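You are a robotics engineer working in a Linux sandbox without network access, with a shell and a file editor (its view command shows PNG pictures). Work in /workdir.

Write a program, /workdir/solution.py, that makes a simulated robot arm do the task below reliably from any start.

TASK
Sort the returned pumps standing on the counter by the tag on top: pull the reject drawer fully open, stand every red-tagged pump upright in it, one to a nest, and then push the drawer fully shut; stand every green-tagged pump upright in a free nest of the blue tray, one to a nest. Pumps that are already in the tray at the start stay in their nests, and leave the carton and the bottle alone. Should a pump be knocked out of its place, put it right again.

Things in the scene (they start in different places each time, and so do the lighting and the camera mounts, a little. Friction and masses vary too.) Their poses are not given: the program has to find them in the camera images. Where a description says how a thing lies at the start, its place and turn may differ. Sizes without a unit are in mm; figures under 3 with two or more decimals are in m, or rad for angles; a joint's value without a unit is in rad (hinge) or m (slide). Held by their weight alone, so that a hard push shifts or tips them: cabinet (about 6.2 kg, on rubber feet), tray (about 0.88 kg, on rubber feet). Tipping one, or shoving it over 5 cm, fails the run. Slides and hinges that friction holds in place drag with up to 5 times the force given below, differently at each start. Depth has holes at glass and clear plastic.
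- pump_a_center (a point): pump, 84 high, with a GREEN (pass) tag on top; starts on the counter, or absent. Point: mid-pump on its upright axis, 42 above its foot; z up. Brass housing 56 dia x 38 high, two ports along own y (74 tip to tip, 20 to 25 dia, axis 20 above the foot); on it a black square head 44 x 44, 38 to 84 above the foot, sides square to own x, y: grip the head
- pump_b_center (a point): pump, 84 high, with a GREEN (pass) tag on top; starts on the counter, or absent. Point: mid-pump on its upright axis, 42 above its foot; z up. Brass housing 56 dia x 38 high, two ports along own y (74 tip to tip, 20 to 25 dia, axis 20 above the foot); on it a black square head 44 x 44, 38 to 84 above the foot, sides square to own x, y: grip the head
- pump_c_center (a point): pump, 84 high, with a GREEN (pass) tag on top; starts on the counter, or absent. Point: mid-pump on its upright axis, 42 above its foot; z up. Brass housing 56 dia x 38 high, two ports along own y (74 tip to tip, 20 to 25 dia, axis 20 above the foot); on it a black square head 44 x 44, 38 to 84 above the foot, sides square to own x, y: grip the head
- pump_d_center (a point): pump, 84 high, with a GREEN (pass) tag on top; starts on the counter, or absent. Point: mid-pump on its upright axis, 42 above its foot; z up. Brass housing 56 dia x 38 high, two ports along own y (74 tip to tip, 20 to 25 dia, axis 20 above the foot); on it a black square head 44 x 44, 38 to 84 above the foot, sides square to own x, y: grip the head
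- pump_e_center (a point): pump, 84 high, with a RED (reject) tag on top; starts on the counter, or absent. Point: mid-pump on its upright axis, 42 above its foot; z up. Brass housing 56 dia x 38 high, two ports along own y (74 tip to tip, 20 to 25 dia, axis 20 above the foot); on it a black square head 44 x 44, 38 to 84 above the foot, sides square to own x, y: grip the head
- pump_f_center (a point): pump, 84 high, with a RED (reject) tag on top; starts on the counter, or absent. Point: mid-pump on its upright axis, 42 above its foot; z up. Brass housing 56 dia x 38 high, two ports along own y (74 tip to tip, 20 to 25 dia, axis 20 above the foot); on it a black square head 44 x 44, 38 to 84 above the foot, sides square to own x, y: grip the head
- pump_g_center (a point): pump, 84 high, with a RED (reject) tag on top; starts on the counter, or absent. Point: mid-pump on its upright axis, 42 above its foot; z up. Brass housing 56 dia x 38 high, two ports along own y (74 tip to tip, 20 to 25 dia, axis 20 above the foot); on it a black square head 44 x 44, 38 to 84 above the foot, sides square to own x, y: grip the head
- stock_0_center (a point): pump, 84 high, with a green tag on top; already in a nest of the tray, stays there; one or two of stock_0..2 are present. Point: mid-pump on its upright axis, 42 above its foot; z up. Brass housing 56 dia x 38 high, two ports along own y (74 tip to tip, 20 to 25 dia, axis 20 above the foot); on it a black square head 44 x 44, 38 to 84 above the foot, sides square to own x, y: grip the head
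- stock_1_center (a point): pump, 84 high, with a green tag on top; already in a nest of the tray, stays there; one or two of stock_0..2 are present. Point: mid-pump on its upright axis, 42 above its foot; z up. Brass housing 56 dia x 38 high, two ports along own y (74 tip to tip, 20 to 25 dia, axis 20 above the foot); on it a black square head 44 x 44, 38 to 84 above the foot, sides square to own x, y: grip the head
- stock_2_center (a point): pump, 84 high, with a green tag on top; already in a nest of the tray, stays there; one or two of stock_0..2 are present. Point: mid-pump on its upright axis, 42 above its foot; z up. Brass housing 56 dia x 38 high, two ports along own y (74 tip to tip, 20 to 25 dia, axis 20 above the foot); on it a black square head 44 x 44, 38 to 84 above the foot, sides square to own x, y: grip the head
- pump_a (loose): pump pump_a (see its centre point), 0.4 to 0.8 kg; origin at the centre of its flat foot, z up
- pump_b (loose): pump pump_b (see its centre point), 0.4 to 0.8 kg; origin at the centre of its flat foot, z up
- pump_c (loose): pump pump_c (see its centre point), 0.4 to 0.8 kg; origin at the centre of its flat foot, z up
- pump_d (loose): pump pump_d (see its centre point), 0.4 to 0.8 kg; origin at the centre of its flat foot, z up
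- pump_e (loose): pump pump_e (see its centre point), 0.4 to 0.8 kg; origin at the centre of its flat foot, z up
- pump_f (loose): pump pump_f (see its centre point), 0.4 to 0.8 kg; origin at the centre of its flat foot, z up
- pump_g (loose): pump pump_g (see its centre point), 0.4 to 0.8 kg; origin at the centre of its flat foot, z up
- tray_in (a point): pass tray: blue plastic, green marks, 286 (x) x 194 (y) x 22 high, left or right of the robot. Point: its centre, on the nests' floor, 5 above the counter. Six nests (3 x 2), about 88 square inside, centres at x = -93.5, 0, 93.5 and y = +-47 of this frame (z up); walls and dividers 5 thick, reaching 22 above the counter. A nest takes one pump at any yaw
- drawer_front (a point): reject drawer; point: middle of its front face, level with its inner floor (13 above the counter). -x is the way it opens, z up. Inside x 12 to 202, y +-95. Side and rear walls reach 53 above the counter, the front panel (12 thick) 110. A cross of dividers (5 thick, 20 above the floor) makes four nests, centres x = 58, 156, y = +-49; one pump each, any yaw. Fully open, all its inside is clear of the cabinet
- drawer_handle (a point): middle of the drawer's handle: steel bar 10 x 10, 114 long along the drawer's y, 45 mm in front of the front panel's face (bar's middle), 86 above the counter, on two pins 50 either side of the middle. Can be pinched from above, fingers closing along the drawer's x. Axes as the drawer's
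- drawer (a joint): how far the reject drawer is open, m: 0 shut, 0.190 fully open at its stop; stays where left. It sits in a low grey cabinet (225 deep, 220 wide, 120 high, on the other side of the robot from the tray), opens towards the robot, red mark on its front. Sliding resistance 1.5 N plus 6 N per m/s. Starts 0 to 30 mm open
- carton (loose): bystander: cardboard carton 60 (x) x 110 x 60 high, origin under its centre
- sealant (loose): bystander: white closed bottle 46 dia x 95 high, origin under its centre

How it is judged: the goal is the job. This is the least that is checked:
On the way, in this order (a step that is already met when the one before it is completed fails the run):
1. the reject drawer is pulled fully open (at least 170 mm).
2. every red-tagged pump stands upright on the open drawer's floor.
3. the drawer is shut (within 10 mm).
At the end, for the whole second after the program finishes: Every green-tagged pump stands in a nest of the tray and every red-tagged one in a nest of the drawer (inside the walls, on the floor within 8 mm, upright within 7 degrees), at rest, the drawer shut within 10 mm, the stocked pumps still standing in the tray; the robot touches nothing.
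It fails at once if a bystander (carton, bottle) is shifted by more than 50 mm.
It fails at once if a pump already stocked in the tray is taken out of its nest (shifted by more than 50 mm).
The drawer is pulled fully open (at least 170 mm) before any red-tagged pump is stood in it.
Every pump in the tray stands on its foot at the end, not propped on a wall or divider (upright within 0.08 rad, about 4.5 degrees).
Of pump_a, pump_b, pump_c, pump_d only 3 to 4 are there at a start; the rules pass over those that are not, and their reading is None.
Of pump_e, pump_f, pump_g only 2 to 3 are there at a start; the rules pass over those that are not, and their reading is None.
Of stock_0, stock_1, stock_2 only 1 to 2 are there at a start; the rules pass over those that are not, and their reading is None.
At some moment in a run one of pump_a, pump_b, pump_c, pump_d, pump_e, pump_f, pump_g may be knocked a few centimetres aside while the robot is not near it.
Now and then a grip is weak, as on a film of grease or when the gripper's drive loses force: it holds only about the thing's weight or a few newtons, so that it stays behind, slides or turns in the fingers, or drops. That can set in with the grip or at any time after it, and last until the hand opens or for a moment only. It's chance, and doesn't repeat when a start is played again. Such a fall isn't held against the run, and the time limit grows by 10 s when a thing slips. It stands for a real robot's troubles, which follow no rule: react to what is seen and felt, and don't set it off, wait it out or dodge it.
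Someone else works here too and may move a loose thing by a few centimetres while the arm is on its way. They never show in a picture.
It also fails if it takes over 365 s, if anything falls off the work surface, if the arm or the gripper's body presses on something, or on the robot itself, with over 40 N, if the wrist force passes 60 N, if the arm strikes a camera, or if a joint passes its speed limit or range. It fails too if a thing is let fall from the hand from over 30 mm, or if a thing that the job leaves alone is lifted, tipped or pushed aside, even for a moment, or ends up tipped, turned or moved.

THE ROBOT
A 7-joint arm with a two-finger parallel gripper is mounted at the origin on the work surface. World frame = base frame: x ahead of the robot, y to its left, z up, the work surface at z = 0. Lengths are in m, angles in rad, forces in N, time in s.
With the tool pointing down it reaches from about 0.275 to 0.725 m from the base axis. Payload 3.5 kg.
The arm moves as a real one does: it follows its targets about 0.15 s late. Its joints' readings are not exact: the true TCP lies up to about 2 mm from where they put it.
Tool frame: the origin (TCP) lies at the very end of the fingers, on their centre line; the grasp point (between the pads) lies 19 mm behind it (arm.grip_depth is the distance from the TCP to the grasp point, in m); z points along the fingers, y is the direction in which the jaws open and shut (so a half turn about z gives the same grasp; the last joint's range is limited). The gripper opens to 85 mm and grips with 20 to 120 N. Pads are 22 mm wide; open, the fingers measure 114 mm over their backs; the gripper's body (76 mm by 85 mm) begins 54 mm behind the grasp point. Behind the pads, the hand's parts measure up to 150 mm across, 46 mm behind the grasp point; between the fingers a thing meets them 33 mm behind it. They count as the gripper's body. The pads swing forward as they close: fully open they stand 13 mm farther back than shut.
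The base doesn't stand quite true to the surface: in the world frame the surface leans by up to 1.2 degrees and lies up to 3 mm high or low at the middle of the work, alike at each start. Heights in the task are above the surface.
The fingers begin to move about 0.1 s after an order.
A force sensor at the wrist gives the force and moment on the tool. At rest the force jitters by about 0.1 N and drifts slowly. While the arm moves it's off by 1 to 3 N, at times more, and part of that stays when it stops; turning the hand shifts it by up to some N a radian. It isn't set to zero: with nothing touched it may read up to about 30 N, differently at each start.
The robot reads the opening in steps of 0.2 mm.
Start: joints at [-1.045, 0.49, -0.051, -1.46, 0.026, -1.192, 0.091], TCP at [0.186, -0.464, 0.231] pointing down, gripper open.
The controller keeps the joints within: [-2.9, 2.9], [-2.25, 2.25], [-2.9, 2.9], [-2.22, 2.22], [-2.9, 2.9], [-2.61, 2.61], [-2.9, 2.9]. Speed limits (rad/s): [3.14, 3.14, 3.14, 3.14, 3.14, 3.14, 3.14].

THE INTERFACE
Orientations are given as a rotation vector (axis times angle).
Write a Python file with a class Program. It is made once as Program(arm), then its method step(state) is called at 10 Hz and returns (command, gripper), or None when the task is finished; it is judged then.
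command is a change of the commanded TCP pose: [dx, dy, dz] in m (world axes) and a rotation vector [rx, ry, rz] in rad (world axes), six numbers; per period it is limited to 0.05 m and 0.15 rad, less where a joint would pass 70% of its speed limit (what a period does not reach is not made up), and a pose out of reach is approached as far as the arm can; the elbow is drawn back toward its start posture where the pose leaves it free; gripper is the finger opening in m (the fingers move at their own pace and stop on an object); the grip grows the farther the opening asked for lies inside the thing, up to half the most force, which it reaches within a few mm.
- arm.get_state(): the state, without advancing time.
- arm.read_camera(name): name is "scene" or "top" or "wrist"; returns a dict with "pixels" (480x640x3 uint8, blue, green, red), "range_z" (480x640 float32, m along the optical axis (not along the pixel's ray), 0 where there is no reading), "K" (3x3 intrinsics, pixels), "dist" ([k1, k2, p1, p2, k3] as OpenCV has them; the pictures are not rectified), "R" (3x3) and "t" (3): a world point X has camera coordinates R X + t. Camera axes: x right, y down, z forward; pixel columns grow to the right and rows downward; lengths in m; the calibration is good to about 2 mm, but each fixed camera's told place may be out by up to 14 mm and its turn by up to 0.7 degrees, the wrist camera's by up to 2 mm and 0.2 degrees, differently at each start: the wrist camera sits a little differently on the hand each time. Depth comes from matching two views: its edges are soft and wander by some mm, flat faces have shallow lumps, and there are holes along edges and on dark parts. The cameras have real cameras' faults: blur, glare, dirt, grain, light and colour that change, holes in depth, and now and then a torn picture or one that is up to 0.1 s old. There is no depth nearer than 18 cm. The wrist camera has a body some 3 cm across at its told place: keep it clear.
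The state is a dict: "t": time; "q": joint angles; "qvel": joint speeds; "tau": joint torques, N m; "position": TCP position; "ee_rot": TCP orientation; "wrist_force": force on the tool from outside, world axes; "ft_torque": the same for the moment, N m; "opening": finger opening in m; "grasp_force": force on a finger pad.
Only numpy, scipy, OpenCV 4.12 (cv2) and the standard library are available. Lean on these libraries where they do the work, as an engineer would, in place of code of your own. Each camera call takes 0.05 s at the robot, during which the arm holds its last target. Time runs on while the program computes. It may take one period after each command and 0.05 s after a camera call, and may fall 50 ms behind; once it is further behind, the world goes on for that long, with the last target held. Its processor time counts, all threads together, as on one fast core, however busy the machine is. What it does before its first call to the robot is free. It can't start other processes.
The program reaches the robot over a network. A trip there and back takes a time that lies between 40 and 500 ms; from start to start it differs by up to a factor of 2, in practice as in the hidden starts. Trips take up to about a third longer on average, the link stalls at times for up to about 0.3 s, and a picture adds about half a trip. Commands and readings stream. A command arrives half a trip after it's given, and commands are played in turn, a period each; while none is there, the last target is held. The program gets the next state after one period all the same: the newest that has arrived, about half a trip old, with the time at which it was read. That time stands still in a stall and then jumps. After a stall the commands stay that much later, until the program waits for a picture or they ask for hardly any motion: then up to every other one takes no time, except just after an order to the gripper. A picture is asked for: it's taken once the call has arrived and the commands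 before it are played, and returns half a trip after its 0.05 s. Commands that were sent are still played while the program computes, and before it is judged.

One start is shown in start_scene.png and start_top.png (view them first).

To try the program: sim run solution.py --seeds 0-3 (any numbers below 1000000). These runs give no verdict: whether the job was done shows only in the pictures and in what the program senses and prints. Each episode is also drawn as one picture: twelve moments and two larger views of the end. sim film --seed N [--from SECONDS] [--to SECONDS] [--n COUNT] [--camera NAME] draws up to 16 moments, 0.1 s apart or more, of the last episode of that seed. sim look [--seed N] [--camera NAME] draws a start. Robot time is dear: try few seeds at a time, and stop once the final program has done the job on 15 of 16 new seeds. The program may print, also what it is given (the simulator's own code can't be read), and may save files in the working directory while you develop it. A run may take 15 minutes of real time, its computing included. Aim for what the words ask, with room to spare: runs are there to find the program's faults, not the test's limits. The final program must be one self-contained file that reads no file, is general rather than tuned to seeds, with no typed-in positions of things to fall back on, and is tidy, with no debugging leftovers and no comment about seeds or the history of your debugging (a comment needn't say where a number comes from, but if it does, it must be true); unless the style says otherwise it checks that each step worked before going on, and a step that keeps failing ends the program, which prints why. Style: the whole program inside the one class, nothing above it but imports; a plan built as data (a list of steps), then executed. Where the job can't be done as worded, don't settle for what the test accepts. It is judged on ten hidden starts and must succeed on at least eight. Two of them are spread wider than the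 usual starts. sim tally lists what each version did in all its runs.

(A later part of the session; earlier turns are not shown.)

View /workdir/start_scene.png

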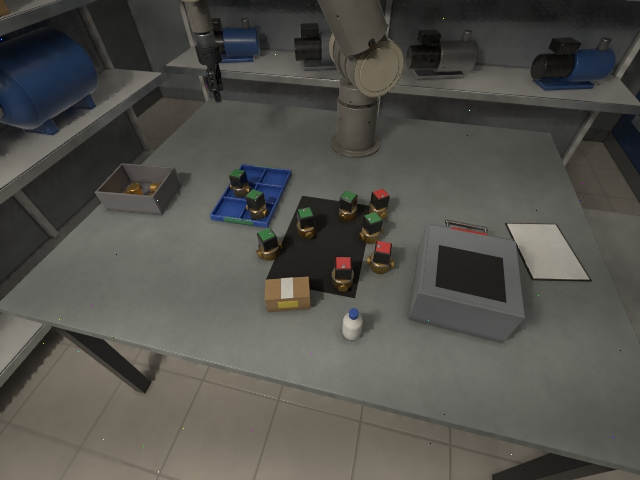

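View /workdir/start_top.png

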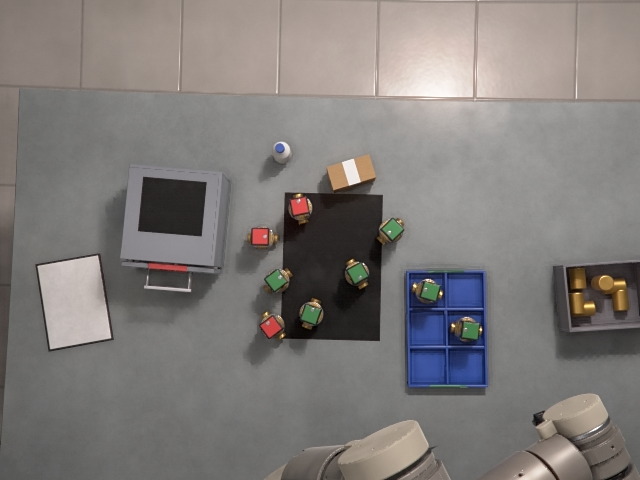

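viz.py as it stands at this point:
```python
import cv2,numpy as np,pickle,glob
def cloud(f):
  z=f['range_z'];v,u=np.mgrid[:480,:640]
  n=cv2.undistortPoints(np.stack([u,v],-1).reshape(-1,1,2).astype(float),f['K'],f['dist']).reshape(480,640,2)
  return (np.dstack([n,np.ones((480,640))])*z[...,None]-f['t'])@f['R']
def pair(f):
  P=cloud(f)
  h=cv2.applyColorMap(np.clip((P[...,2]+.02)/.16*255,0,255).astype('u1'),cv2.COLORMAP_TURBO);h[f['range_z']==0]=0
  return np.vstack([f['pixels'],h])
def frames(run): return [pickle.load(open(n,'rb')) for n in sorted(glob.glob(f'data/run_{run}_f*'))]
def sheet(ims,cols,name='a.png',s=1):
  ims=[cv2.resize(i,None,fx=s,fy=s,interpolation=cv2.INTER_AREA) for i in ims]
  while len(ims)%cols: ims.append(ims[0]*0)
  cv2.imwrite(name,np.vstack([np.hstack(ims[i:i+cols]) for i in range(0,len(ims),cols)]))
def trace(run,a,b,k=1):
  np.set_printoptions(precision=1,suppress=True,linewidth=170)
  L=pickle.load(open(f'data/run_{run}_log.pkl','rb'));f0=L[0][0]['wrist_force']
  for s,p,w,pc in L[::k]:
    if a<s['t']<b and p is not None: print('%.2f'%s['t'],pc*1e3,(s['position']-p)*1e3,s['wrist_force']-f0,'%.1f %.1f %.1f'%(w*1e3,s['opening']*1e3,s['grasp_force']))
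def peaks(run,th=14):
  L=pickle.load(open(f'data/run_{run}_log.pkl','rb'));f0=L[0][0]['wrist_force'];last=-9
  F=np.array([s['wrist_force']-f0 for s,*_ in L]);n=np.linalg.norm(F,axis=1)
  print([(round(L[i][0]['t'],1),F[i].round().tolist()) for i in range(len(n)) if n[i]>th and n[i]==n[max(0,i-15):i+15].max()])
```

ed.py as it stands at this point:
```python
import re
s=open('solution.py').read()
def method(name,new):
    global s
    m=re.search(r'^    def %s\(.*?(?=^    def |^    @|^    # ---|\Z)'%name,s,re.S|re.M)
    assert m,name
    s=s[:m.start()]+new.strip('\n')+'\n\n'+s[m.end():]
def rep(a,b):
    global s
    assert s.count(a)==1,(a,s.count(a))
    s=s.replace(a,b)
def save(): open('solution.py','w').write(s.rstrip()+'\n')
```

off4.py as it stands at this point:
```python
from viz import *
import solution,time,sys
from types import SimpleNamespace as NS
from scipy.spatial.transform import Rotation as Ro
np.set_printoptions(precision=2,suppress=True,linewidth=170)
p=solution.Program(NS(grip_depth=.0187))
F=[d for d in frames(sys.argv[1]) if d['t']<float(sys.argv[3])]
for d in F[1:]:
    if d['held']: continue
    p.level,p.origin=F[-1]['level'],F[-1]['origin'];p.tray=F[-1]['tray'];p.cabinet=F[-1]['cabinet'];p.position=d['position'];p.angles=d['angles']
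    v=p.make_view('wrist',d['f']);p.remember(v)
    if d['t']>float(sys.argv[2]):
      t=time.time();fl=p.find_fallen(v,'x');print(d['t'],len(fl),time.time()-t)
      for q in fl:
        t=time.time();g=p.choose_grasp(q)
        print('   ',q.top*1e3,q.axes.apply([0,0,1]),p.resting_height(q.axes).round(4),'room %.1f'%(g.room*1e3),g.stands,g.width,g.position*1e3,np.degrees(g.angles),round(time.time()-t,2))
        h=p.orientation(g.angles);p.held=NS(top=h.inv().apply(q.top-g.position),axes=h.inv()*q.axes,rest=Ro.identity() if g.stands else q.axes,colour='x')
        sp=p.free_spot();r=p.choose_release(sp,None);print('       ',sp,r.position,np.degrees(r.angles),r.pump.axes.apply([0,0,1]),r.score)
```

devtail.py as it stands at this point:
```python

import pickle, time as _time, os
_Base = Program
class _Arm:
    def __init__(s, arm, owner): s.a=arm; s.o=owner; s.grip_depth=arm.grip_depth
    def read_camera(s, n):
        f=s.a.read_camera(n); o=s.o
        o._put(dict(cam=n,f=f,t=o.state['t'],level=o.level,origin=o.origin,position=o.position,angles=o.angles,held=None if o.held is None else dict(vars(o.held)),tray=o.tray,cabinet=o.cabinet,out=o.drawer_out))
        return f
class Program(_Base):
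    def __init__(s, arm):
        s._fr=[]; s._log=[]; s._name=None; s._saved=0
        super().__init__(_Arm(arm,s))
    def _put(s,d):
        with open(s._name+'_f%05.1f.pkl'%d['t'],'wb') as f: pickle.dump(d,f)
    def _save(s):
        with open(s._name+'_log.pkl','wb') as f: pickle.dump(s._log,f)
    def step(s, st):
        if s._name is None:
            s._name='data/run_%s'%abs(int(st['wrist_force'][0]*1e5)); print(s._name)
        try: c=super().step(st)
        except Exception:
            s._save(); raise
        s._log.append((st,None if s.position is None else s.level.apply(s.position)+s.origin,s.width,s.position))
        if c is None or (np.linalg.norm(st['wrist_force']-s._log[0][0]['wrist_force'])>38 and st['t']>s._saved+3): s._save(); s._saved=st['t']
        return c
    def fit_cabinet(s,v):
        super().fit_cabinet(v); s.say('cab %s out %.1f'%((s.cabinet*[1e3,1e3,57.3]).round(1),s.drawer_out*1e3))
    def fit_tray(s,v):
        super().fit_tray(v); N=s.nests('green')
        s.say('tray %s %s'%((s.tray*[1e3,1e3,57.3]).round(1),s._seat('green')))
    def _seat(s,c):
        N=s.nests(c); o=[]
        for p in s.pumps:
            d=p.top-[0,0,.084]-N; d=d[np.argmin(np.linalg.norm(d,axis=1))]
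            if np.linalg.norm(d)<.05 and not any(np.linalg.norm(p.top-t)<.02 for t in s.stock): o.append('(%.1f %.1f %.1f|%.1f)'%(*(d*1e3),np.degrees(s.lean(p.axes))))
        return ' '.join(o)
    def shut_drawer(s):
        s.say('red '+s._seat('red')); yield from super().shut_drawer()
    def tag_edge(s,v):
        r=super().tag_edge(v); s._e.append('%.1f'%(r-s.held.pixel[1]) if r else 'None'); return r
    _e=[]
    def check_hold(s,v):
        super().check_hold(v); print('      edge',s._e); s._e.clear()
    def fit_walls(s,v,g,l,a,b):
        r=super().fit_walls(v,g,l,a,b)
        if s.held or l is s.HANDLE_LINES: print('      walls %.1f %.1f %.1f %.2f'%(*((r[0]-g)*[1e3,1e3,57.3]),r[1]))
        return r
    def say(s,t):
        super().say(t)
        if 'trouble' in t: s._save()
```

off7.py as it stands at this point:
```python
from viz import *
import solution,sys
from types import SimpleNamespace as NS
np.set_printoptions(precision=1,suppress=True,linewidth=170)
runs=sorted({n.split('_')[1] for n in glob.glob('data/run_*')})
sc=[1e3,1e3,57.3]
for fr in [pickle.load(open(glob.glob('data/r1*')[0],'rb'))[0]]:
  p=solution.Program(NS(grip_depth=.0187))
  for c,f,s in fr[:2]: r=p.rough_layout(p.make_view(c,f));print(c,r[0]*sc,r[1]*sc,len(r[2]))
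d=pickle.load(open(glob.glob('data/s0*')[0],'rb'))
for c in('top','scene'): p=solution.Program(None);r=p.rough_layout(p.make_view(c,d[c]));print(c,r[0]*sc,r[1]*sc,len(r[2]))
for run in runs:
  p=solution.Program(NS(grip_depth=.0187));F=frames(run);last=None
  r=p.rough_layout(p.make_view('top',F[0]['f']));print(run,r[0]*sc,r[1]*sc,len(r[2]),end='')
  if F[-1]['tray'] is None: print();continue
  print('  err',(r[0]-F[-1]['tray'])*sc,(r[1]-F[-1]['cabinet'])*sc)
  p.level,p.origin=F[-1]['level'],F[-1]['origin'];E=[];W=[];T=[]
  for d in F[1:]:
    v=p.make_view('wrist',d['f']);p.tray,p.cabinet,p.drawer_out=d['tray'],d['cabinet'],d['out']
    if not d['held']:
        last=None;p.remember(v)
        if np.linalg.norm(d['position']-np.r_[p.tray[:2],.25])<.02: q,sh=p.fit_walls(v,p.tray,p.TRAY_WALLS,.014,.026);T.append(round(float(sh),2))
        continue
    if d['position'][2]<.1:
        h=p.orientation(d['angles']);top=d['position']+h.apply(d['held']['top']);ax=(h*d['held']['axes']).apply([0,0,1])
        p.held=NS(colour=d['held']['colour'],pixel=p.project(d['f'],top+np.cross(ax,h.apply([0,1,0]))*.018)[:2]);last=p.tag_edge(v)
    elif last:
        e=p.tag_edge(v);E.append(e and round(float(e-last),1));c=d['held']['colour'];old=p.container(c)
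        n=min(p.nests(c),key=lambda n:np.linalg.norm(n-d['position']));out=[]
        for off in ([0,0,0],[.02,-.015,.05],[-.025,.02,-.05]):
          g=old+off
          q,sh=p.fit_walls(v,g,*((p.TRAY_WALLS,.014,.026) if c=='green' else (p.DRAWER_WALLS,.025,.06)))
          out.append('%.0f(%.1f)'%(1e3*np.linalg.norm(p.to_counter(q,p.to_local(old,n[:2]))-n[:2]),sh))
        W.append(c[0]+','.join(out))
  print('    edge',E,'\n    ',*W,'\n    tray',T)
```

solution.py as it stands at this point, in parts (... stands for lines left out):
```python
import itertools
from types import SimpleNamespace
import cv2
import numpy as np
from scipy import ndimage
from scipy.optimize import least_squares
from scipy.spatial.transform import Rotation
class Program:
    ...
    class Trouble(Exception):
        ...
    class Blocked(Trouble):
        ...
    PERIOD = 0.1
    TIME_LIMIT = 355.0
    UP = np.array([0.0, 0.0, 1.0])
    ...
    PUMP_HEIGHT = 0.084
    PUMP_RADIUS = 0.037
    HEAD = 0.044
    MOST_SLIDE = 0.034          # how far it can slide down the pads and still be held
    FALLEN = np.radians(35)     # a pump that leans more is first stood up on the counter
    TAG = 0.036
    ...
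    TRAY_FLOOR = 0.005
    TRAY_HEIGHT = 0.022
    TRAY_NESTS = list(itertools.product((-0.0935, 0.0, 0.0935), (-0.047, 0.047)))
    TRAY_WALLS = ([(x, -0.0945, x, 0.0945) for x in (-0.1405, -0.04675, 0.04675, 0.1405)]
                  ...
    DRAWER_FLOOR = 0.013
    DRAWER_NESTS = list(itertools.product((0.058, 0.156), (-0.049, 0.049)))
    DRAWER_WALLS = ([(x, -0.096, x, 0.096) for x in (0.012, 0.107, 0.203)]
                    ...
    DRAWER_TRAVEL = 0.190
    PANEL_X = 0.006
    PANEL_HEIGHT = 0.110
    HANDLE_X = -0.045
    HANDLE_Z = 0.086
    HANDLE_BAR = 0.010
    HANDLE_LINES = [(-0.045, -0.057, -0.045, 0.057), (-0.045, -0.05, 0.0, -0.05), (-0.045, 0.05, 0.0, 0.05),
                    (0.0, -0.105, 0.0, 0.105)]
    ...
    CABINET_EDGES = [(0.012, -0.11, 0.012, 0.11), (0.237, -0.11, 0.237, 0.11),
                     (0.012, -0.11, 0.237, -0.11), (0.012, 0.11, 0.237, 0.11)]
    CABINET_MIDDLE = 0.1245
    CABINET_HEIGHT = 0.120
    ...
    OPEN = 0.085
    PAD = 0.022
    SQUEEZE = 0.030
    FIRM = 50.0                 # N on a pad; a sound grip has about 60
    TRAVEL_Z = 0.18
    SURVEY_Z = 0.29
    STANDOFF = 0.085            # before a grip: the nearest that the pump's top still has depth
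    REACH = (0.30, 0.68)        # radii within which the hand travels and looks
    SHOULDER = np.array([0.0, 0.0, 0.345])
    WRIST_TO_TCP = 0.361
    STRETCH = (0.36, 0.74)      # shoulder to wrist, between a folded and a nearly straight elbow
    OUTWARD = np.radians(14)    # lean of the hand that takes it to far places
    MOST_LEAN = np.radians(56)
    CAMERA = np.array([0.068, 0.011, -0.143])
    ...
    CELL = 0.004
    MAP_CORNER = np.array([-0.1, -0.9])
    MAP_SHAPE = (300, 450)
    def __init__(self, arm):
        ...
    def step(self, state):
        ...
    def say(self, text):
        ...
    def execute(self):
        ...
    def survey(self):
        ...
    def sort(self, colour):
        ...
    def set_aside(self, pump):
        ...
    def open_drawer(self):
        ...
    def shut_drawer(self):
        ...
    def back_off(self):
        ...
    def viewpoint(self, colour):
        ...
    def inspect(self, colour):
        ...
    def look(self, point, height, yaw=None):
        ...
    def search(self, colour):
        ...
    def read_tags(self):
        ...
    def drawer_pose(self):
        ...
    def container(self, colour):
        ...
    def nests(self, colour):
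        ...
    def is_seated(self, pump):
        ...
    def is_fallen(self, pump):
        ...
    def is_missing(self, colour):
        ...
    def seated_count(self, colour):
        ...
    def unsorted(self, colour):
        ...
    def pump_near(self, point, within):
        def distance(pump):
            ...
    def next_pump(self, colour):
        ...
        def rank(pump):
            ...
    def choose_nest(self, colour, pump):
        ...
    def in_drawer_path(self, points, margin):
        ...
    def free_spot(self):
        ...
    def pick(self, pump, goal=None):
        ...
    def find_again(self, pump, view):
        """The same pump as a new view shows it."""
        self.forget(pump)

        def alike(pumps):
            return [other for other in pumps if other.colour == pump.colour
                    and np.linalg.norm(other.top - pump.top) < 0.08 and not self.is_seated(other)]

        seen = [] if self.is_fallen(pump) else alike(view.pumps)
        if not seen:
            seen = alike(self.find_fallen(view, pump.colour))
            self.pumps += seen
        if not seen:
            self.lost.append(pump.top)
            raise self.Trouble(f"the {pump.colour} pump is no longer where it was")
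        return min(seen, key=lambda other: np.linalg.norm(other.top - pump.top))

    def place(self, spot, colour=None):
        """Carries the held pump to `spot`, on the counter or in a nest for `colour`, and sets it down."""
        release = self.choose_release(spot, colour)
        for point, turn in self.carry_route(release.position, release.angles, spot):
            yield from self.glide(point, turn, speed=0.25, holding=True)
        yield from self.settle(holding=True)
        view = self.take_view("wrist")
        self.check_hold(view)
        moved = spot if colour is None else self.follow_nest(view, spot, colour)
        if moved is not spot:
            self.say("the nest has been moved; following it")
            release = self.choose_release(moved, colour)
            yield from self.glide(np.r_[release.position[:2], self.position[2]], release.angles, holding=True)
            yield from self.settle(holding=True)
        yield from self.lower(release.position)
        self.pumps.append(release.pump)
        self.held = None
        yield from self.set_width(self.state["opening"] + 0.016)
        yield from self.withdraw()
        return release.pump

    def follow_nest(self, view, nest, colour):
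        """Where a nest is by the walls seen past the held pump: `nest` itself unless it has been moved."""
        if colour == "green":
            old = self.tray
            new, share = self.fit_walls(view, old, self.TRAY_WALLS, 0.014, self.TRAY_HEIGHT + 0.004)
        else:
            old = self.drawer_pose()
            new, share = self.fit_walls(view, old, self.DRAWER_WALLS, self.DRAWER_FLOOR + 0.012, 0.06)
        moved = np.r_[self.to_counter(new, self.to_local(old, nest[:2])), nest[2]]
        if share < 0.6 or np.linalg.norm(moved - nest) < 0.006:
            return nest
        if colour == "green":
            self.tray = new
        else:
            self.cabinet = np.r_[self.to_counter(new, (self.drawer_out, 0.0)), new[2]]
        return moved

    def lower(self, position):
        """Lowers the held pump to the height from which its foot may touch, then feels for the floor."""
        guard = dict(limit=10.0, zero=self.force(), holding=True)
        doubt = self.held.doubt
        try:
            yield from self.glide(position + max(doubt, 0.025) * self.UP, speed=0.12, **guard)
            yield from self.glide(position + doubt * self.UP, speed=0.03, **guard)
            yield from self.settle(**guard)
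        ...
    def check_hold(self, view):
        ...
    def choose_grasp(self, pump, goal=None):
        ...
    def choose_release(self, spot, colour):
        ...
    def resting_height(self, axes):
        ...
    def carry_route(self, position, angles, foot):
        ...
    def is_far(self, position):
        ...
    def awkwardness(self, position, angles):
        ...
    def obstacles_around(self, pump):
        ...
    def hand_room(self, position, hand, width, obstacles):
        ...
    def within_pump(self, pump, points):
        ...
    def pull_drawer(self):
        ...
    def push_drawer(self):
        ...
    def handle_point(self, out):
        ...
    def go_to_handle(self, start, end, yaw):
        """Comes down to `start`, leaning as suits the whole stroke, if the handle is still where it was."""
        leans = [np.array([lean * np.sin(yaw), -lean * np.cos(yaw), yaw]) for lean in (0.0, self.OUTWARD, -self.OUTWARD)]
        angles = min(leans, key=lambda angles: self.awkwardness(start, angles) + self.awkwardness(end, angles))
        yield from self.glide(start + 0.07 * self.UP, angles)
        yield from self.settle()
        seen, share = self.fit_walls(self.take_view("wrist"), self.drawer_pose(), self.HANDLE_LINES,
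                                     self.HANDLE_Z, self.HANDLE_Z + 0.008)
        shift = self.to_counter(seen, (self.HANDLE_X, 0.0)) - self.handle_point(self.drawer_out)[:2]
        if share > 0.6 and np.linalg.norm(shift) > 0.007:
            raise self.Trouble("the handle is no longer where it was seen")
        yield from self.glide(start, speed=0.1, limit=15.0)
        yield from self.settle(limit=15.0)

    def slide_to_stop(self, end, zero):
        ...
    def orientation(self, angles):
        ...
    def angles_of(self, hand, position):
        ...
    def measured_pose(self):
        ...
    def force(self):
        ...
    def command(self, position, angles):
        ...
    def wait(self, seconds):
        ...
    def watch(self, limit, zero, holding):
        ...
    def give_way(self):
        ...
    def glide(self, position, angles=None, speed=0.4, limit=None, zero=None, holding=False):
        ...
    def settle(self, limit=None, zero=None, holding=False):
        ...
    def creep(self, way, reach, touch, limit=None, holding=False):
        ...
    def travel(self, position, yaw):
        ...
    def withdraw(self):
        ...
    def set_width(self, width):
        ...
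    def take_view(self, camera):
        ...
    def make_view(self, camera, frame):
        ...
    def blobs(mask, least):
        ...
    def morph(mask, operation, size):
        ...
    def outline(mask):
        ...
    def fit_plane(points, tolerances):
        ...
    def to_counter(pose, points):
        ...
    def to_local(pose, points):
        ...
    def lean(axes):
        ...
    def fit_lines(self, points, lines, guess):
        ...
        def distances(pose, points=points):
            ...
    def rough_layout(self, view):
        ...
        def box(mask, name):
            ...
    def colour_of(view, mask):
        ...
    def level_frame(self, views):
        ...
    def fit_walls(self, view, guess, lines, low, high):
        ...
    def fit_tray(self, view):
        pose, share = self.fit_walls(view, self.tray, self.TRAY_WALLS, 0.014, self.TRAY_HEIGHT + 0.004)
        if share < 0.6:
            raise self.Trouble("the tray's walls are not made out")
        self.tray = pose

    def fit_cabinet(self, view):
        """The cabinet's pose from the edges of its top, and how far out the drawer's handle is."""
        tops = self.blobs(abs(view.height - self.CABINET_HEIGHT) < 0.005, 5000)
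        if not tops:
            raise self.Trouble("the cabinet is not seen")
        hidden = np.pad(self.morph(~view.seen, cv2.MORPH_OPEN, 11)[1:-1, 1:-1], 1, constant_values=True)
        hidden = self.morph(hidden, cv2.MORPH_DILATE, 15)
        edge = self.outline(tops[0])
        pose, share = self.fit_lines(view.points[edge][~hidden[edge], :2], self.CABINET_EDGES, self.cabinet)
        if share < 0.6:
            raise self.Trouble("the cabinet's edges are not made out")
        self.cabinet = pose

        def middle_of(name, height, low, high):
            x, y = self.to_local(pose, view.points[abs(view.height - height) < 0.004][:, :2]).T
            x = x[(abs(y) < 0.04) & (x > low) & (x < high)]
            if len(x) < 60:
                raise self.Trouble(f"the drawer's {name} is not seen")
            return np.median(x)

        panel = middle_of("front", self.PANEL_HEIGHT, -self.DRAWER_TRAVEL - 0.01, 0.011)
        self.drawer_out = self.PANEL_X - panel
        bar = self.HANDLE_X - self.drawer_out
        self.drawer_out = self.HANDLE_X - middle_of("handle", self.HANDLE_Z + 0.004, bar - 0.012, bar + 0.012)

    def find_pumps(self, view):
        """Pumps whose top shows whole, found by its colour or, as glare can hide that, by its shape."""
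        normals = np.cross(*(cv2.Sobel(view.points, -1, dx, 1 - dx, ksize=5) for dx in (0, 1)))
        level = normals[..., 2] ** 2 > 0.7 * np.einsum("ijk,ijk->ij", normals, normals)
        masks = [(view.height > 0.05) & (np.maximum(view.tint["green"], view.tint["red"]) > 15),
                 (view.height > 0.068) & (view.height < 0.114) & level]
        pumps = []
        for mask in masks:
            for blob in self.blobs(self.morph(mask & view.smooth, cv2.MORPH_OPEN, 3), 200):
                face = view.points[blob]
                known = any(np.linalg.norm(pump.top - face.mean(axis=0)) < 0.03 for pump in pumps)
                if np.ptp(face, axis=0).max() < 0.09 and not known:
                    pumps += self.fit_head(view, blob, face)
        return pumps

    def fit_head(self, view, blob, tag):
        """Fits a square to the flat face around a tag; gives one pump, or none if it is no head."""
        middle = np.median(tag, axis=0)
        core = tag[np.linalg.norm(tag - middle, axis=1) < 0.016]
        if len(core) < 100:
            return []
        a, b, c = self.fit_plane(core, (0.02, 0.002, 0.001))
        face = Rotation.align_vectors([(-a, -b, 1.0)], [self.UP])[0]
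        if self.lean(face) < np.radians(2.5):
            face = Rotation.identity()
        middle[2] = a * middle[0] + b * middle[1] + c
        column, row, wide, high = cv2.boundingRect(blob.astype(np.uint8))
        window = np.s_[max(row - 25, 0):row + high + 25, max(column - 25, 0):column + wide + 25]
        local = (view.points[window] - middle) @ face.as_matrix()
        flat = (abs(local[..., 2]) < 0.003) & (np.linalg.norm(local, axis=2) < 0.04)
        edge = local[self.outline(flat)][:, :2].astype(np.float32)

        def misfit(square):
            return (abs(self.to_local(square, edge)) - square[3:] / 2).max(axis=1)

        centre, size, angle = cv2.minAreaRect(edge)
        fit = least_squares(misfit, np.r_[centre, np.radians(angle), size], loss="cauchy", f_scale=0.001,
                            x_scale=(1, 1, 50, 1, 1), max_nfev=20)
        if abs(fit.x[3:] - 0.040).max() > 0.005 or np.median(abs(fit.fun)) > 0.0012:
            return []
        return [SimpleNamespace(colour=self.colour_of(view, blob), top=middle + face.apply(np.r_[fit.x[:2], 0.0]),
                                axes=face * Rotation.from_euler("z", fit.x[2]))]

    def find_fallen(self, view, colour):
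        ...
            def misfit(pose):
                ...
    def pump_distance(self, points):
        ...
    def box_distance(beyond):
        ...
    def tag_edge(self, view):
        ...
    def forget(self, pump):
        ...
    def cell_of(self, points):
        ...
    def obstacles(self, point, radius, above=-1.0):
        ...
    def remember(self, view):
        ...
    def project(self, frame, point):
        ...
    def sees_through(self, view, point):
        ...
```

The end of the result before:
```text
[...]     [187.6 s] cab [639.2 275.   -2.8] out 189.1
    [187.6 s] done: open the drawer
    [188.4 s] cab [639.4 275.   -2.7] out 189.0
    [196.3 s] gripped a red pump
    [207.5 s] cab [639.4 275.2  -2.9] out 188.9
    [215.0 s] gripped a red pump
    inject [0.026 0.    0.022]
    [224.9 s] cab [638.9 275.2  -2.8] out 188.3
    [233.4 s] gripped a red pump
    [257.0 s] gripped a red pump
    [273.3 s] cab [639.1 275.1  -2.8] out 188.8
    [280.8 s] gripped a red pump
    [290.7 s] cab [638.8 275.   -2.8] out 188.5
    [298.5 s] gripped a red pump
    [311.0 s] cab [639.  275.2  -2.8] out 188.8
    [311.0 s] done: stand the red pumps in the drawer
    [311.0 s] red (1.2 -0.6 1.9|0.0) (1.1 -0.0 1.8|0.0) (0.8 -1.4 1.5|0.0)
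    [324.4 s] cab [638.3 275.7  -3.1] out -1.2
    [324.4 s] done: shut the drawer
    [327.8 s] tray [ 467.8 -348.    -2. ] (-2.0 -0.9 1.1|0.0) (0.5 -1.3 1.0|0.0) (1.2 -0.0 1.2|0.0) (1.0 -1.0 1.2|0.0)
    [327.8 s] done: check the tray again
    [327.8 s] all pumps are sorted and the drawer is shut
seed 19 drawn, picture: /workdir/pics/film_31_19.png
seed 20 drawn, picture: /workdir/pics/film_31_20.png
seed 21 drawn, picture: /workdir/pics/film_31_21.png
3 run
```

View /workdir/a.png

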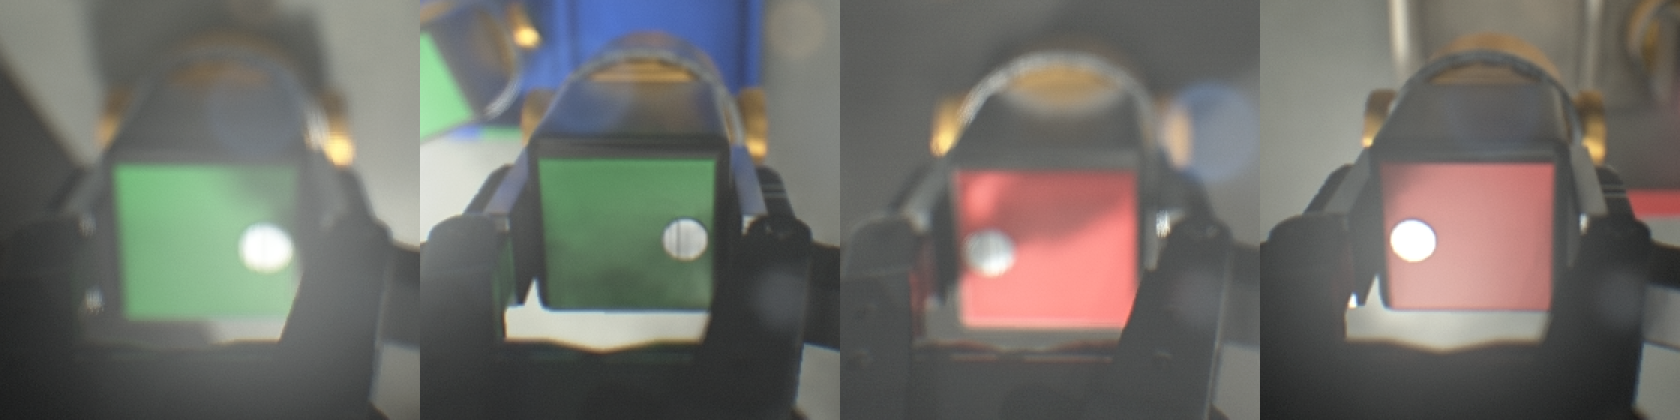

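```bash
cd /workdir; python3 -c "
from viz import *
F=[d for d in frames(501078) if (185<d['t']<192 or 202<d['t']<240)]
print([d['t'] for d in F])
sheet([pair(d['f']) for d in F][:15],5,s=.6)
"; sed -i "s/p.find_fallen(v,'x');print(d\['t'\]/p.find_fallen(v,'x');print([(q.top*1e3,round(np.degrees(p.lean(q.axes)))) for q in v.pumps],d['t']/" off4.py; python3 off4.py 501078 185 241
```

View /workdir/a.png

```text
[186.6333, 188.6167, 190.85, 203.1333, 206.0833, 207.75, 210.8167, 216.5917, 224.8917, 226.85, 237.0, 239.2083]
[(array([ 417.73, -428.26,   97.34]), 0)] 186.6333 0 0.525597333908081
[(array([ 418.28, -427.36,   96.86]), 0), (array([ 418.2 , -281.65,   84.84]), 52)] 188.6167 0 0.02635025978088379
[(array([ 418.35, -427.63,   96.8 ]), 0), (array([ 417.38, -281.45,   82.77]), 56)] 190.85 0 0.037894248962402344
[(array([ 417.85, -428.19,   97.28]), 0)] 193.8 0 0.3677544593811035
[(array([ 418.58, -427.97,   96.88]), 0), (array([ 417.07, -281.59,   83.14]), 56)] 196.1 0 0.037482500076293945
[(array([ 417.53, -428.34,   97.25]), 0), (array([ 418.84, -282.62,   84.91]), 52)] 198.5667 0 0.5454416275024414
[(array([ 418.73, -427.73,   96.84]), 0), (array([ 417.3 , -281.59,   82.86]), 57)] 200.6833 0 0.046590328216552734
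[(array([ 417.74, -428.38,   97.27]), 0), (array([ 417.2 , -308.79,   90.09]), 26)] 203.1333 0 0.8947849273681641
[(array([408.97, 121.29,  83.97]), 0)] 206.0833 0 0.02062225341796875
[(array([409.55, 121.71,  83.94]), 0)] 207.75 0 0.02041769027709961
[(array([ 501.03, -428.25,   97.07]), 0), (array([ 418.69, -428.17,   97.25]), 0)] 224.8917 0 0.7174735069274902
[(array([ 501.46, -428.29,   96.89]), 0), (array([ 418.73, -427.85,   96.8 ]), 0), (array([ 417.48, -281.41,   83.18]), 54)] 226.85 0 0.04255557060241699
[(array([ 501.36, -428.99,   97.12]), 0), (array([ 418.31, -429.82,   97.24]), 0)] 237.0 0 0.5534803867340088
[(array([ 501.9 , -429.13,   96.85]), 0), (array([ 419.03, -428.75,   96.81]), 0), (array([ 416.92, -282.79,   82.96]), 56)] 239.2083 0 0.03932476043701172
```

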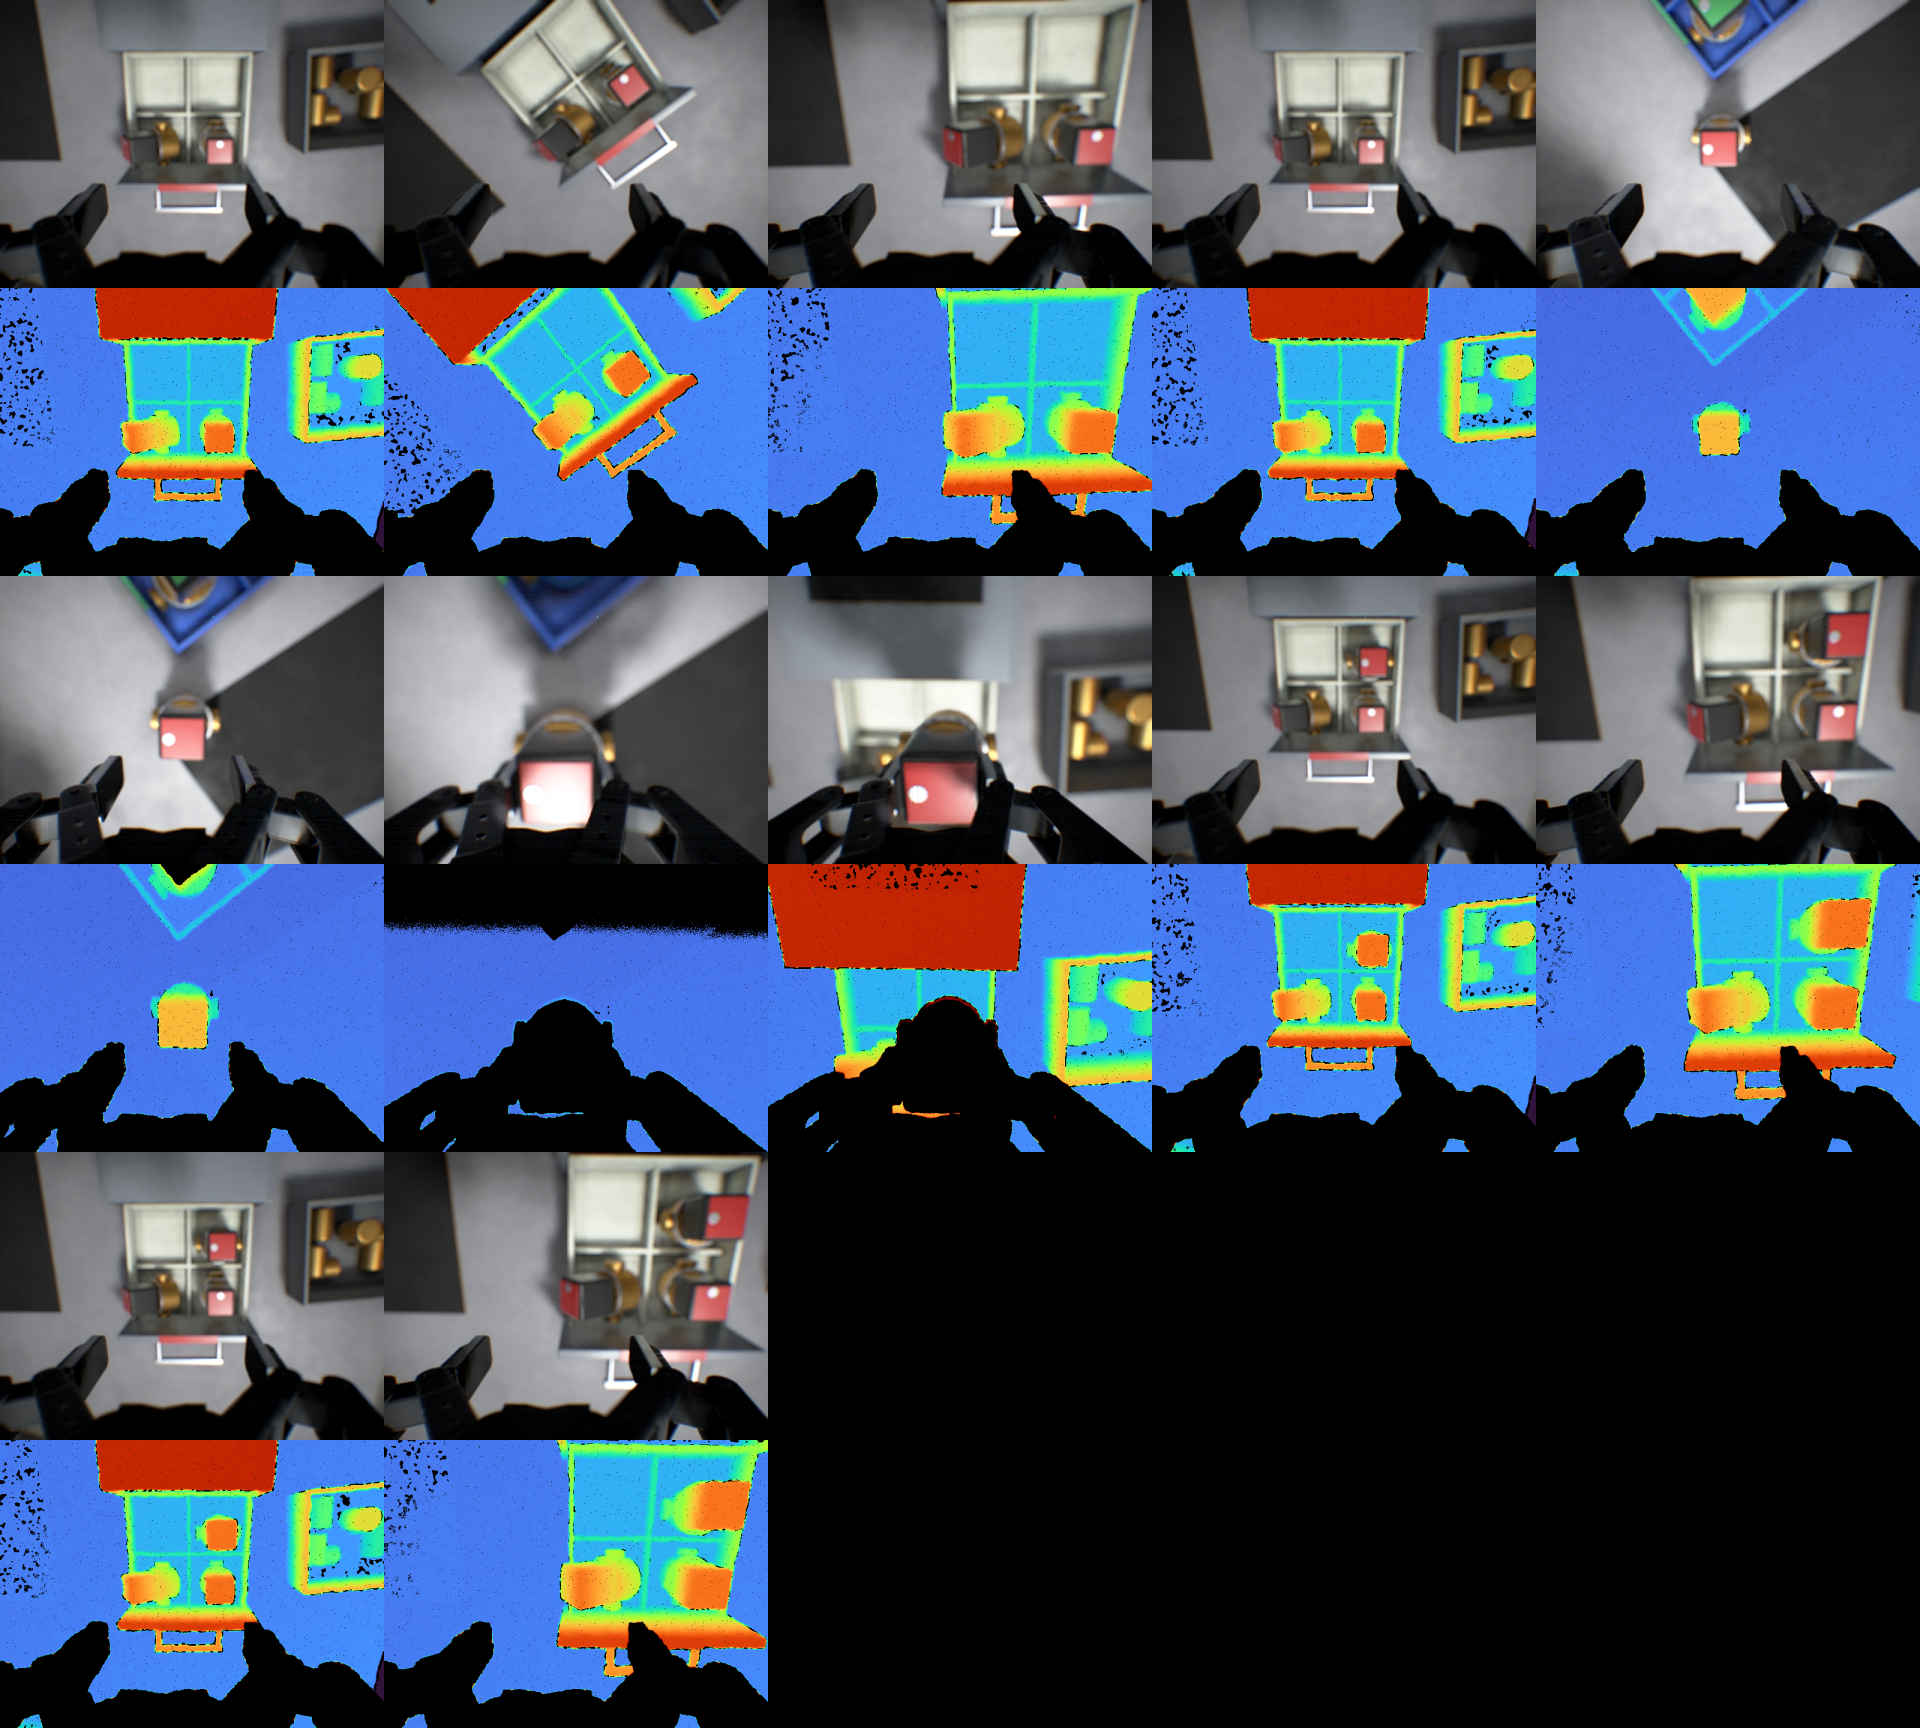

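```bash
cd /workdir; python3 - <<'E'
from ed import *
import ed
rep("seen = [] if self.is_fallen(pump) else alike(view.pumps)","seen = alike(view.pumps)")
rep('''                 (view.height > 0.068) & (view.height < 0.114) & level]''','''                 (view.height > 0.08) & (view.height < 0.102) & level]''')
rep('''        return [SimpleNamespace(colour=self.colour_of(view, blob), top''','''        colour = self.colour_of(view, blob)
        if colour is None and self.lean(face) > 0.0:
            return []       # more likely the side of a leaning head than a tag in glare
        return [SimpleNamespace(colour=colour, top''')
method('follow_nest','''
    def follow_nest(self, view, nest, colour):
        """Where a nest is by the walls seen past the held pump: `nest` itself unless it has been moved."""
        old = self.container(colour)
        if colour == "green":
            lines, points = self.TRAY_WALLS, self.tray_points(view)
        else:
            lines = np.r_[self.DRAWER_WALLS, np.add(self.CABINET_EDGES, (self.drawer_out, 0.0) * 2)]
            points = np.r_[self.wall_points(view, old, self.DRAWER_WALLS, self.DRAWER_FLOOR + 0.012, 0.06),
                           self.cabinet_points(view)]
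        new, share = self.fit_lines(points, lines, old)
        moved = np.r_[self.to_counter(new, self.to_local(old, nest[:2])), nest[2]]
        if share < max(0.6, self.share_on(points, lines, old) + 0.12) or np.linalg.norm(moved - nest) < 0.006:
            return nest
        if colour == "green":
            self.tray = new
        else:
            self.cabinet = np.r_[self.to_counter(new, (self.drawer_out, 0.0)), new[2]]
        return moved
''')
method('fit_lines','''
    def line_distance(self, points, lines, pose):
        """How far each point is from the nearest of the lines, which run along the axes of `pose`."""
        local, lines = self.to_local(pose, points)[:, None], np.asarray(lines)
        return np.linalg.norm(local - np.clip(local, lines[:, :2], lines[:, 2:]), axis=2).min(axis=1)

    def share_on(self, points, lines, pose):
        return np.sum(self.line_distance(points, lines, pose) < 0.005) / max(len(points), 1)

    def fit_lines(self, points, lines, guess):
        """The flat pose near `guess` that lays the lines on the points, and the share of points that fit."""
        if len(points) < 50:
            return guess, 0.0
        starts = [guess + (dx, dy, 0.0) for dx, dy in itertools.product(np.arange(-4, 5) * 0.011, repeat=2)]
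        pose = min(starts, key=lambda start: np.minimum(self.line_distance(points[::3], lines, start), 0.015).sum())
        for scale in (0.006, 0.003):
            pose = least_squares(lambda pose: self.line_distance(points, lines, pose), pose,
                                 loss="cauchy", f_scale=scale, x_scale=(1, 1, 10), max_nfev=25).x
        return pose, self.share_on(points, lines, pose)
''')
method('fit_walls','''
    def wall_points(self, view, pose, lines, low, high):
        """A sample of what is seen near the lines between two heights, leaving out the known pumps."""
        points = view.points[(view.height > low) & (view.height < high)]
        for pump in self.pumps:
            points = points[~self.within_pump(pump, points)]
        corners, local = np.reshape(lines, (-1, 2)), self.to_local(pose, points[:, :2])
        points = points[((local > corners.min(axis=0) - 0.045) & (local < corners.max(axis=0) + 0.045)).all(axis=1)]
        return points[::len(points) // 600 + 1, :2]

    def tray_points(self, view):
        return self.wall_points(view, self.tray, self.TRAY_WALLS, 0.014, self.TRAY_HEIGHT + 0.004)

    def cabinet_points(self, view):
        """The edge of the cabinet's top, where it is neither hidden nor cut off by the picture."""
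        tops = self.blobs(abs(view.height - self.CABINET_HEIGHT) < 0.005, 5000)
        if not tops:
            return np.empty((0, 2))
        hidden = np.pad(self.morph(~view.seen, cv2.MORPH_OPEN, 11)[1:-1, 1:-1], 1, constant_values=True)
        edge = self.outline(tops[0])
        return view.points[edge][~self.morph(hidden, cv2.MORPH_DILATE, 15)[edge], :2]
''')
rep("self.fit_walls(view, self.tray, self.TRAY_WALLS, 0.014, self.TRAY_HEIGHT + 0.004)","self.fit_lines(self.tray_points(view), self.TRAY_WALLS, self.tray)")
a=ed.s.index("        tops = self.blobs(",ed.s.index("def fit_cabinet")); b=ed.s.index("        if share < 0.6:",a)
ed.s=ed.s[:a]+"        pose, share = self.fit_lines(self.cabinet_points(view), self.CABINET_EDGES, self.cabinet)\n"+ed.s[b:]
rep('''        seen, share = self.fit_walls(self.take_view("wrist"), self.drawer_pose(), self.HANDLE_LINES,
                                     self.HANDLE_Z, self.HANDLE_Z + 0.008)
''','''        points = self.wall_points(self.take_view("wrist"), self.drawer_pose(), self.HANDLE_LINES,
                                  self.HANDLE_Z, self.HANDLE_Z + 0.008)
        seen, share = self.fit_lines(points, self.HANDLE_LINES, self.drawer_pose())
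''')
save()
s=open('devtail.py').read()
a=s.index('    def fit_walls');b=s.index('    def say')
open('devtail.py','w').write(s[:a]+s[b:])
E
cat > off8.py <<'E'
from viz import *
import solution,sys,collections
from types import SimpleNamespace as NS
runs=sorted({n.split('_')[1] for n in glob.glob('data/run_*')})
rng=np.random.default_rng(0);R=collections.defaultdict(list)
for run in runs:
  p=solution.Program(NS(grip_depth=.0187));F=frames(run)
  p.level,p.origin=F[-1]['level'],F[-1]['origin']
  for d in F[4:]:
    v=p.make_view('wrist',d['f']);p.tray,p.cabinet,p.drawer_out=d['tray'],d['cabinet'],d['out']
    if not d['held']:
        if abs(d['position'][2]-.142)<.001:
            for k in range(3):
                a=rng.uniform(0,7);g=p.drawer_pose()+np.r_[np.cos(a),np.sin(a),0]*.025*(k>0)
                q,sh=p.fit_lines(p.wall_points(v,g,p.HANDLE_LINES,.086,.094),p.HANDLE_LINES,g)
                R['handle',k>0].append((round(1e3*np.linalg.norm(p.to_counter(q,(-.045,0))-p.handle_point(p.drawer_out)[:2])) if sh>.6 else -1))
        p.remember(v);continue
    if d['position'][2]>.13:
        c=d['held']['colour'];n=min(p.nests(c),key=lambda n:np.linalg.norm(n-d['position']))
        if np.linalg.norm((n-d['position'])[:2])>.02: continue
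        i=np.argmin(np.linalg.norm(p.nests(c)-n,axis=1))
        for k in range(3):
          a=rng.uniform(0,7);o=np.r_[np.cos(a),np.sin(a),0]*rng.uniform(.015,.035)*(k>0)
          p.tray,p.cabinet=d['tray']+o,d['cabinet']+o
          m=p.follow_nest(v,p.nests(c)[i],c);R[c,k>0].append(round(1e3*np.linalg.norm(m-n)))
for k in R: print(k,sorted(collections.Counter(R[k]).items()))
E
python3 off8.py
```

```text
('green', False) [(0, 71)]
('green', True) [(0, 46), (1, 75), (2, 13), (3, 4), (4, 4)]
('red', False) [(0, 51)]
('red', True) [(0, 6), (1, 76), (2, 19), (3, 1)]
('handle', False) [(0, 2), (1, 7), (2, 10), (3, 6)]
('handle', True) [(0, 2), (1, 16), (2, 20), (3, 12)]
```

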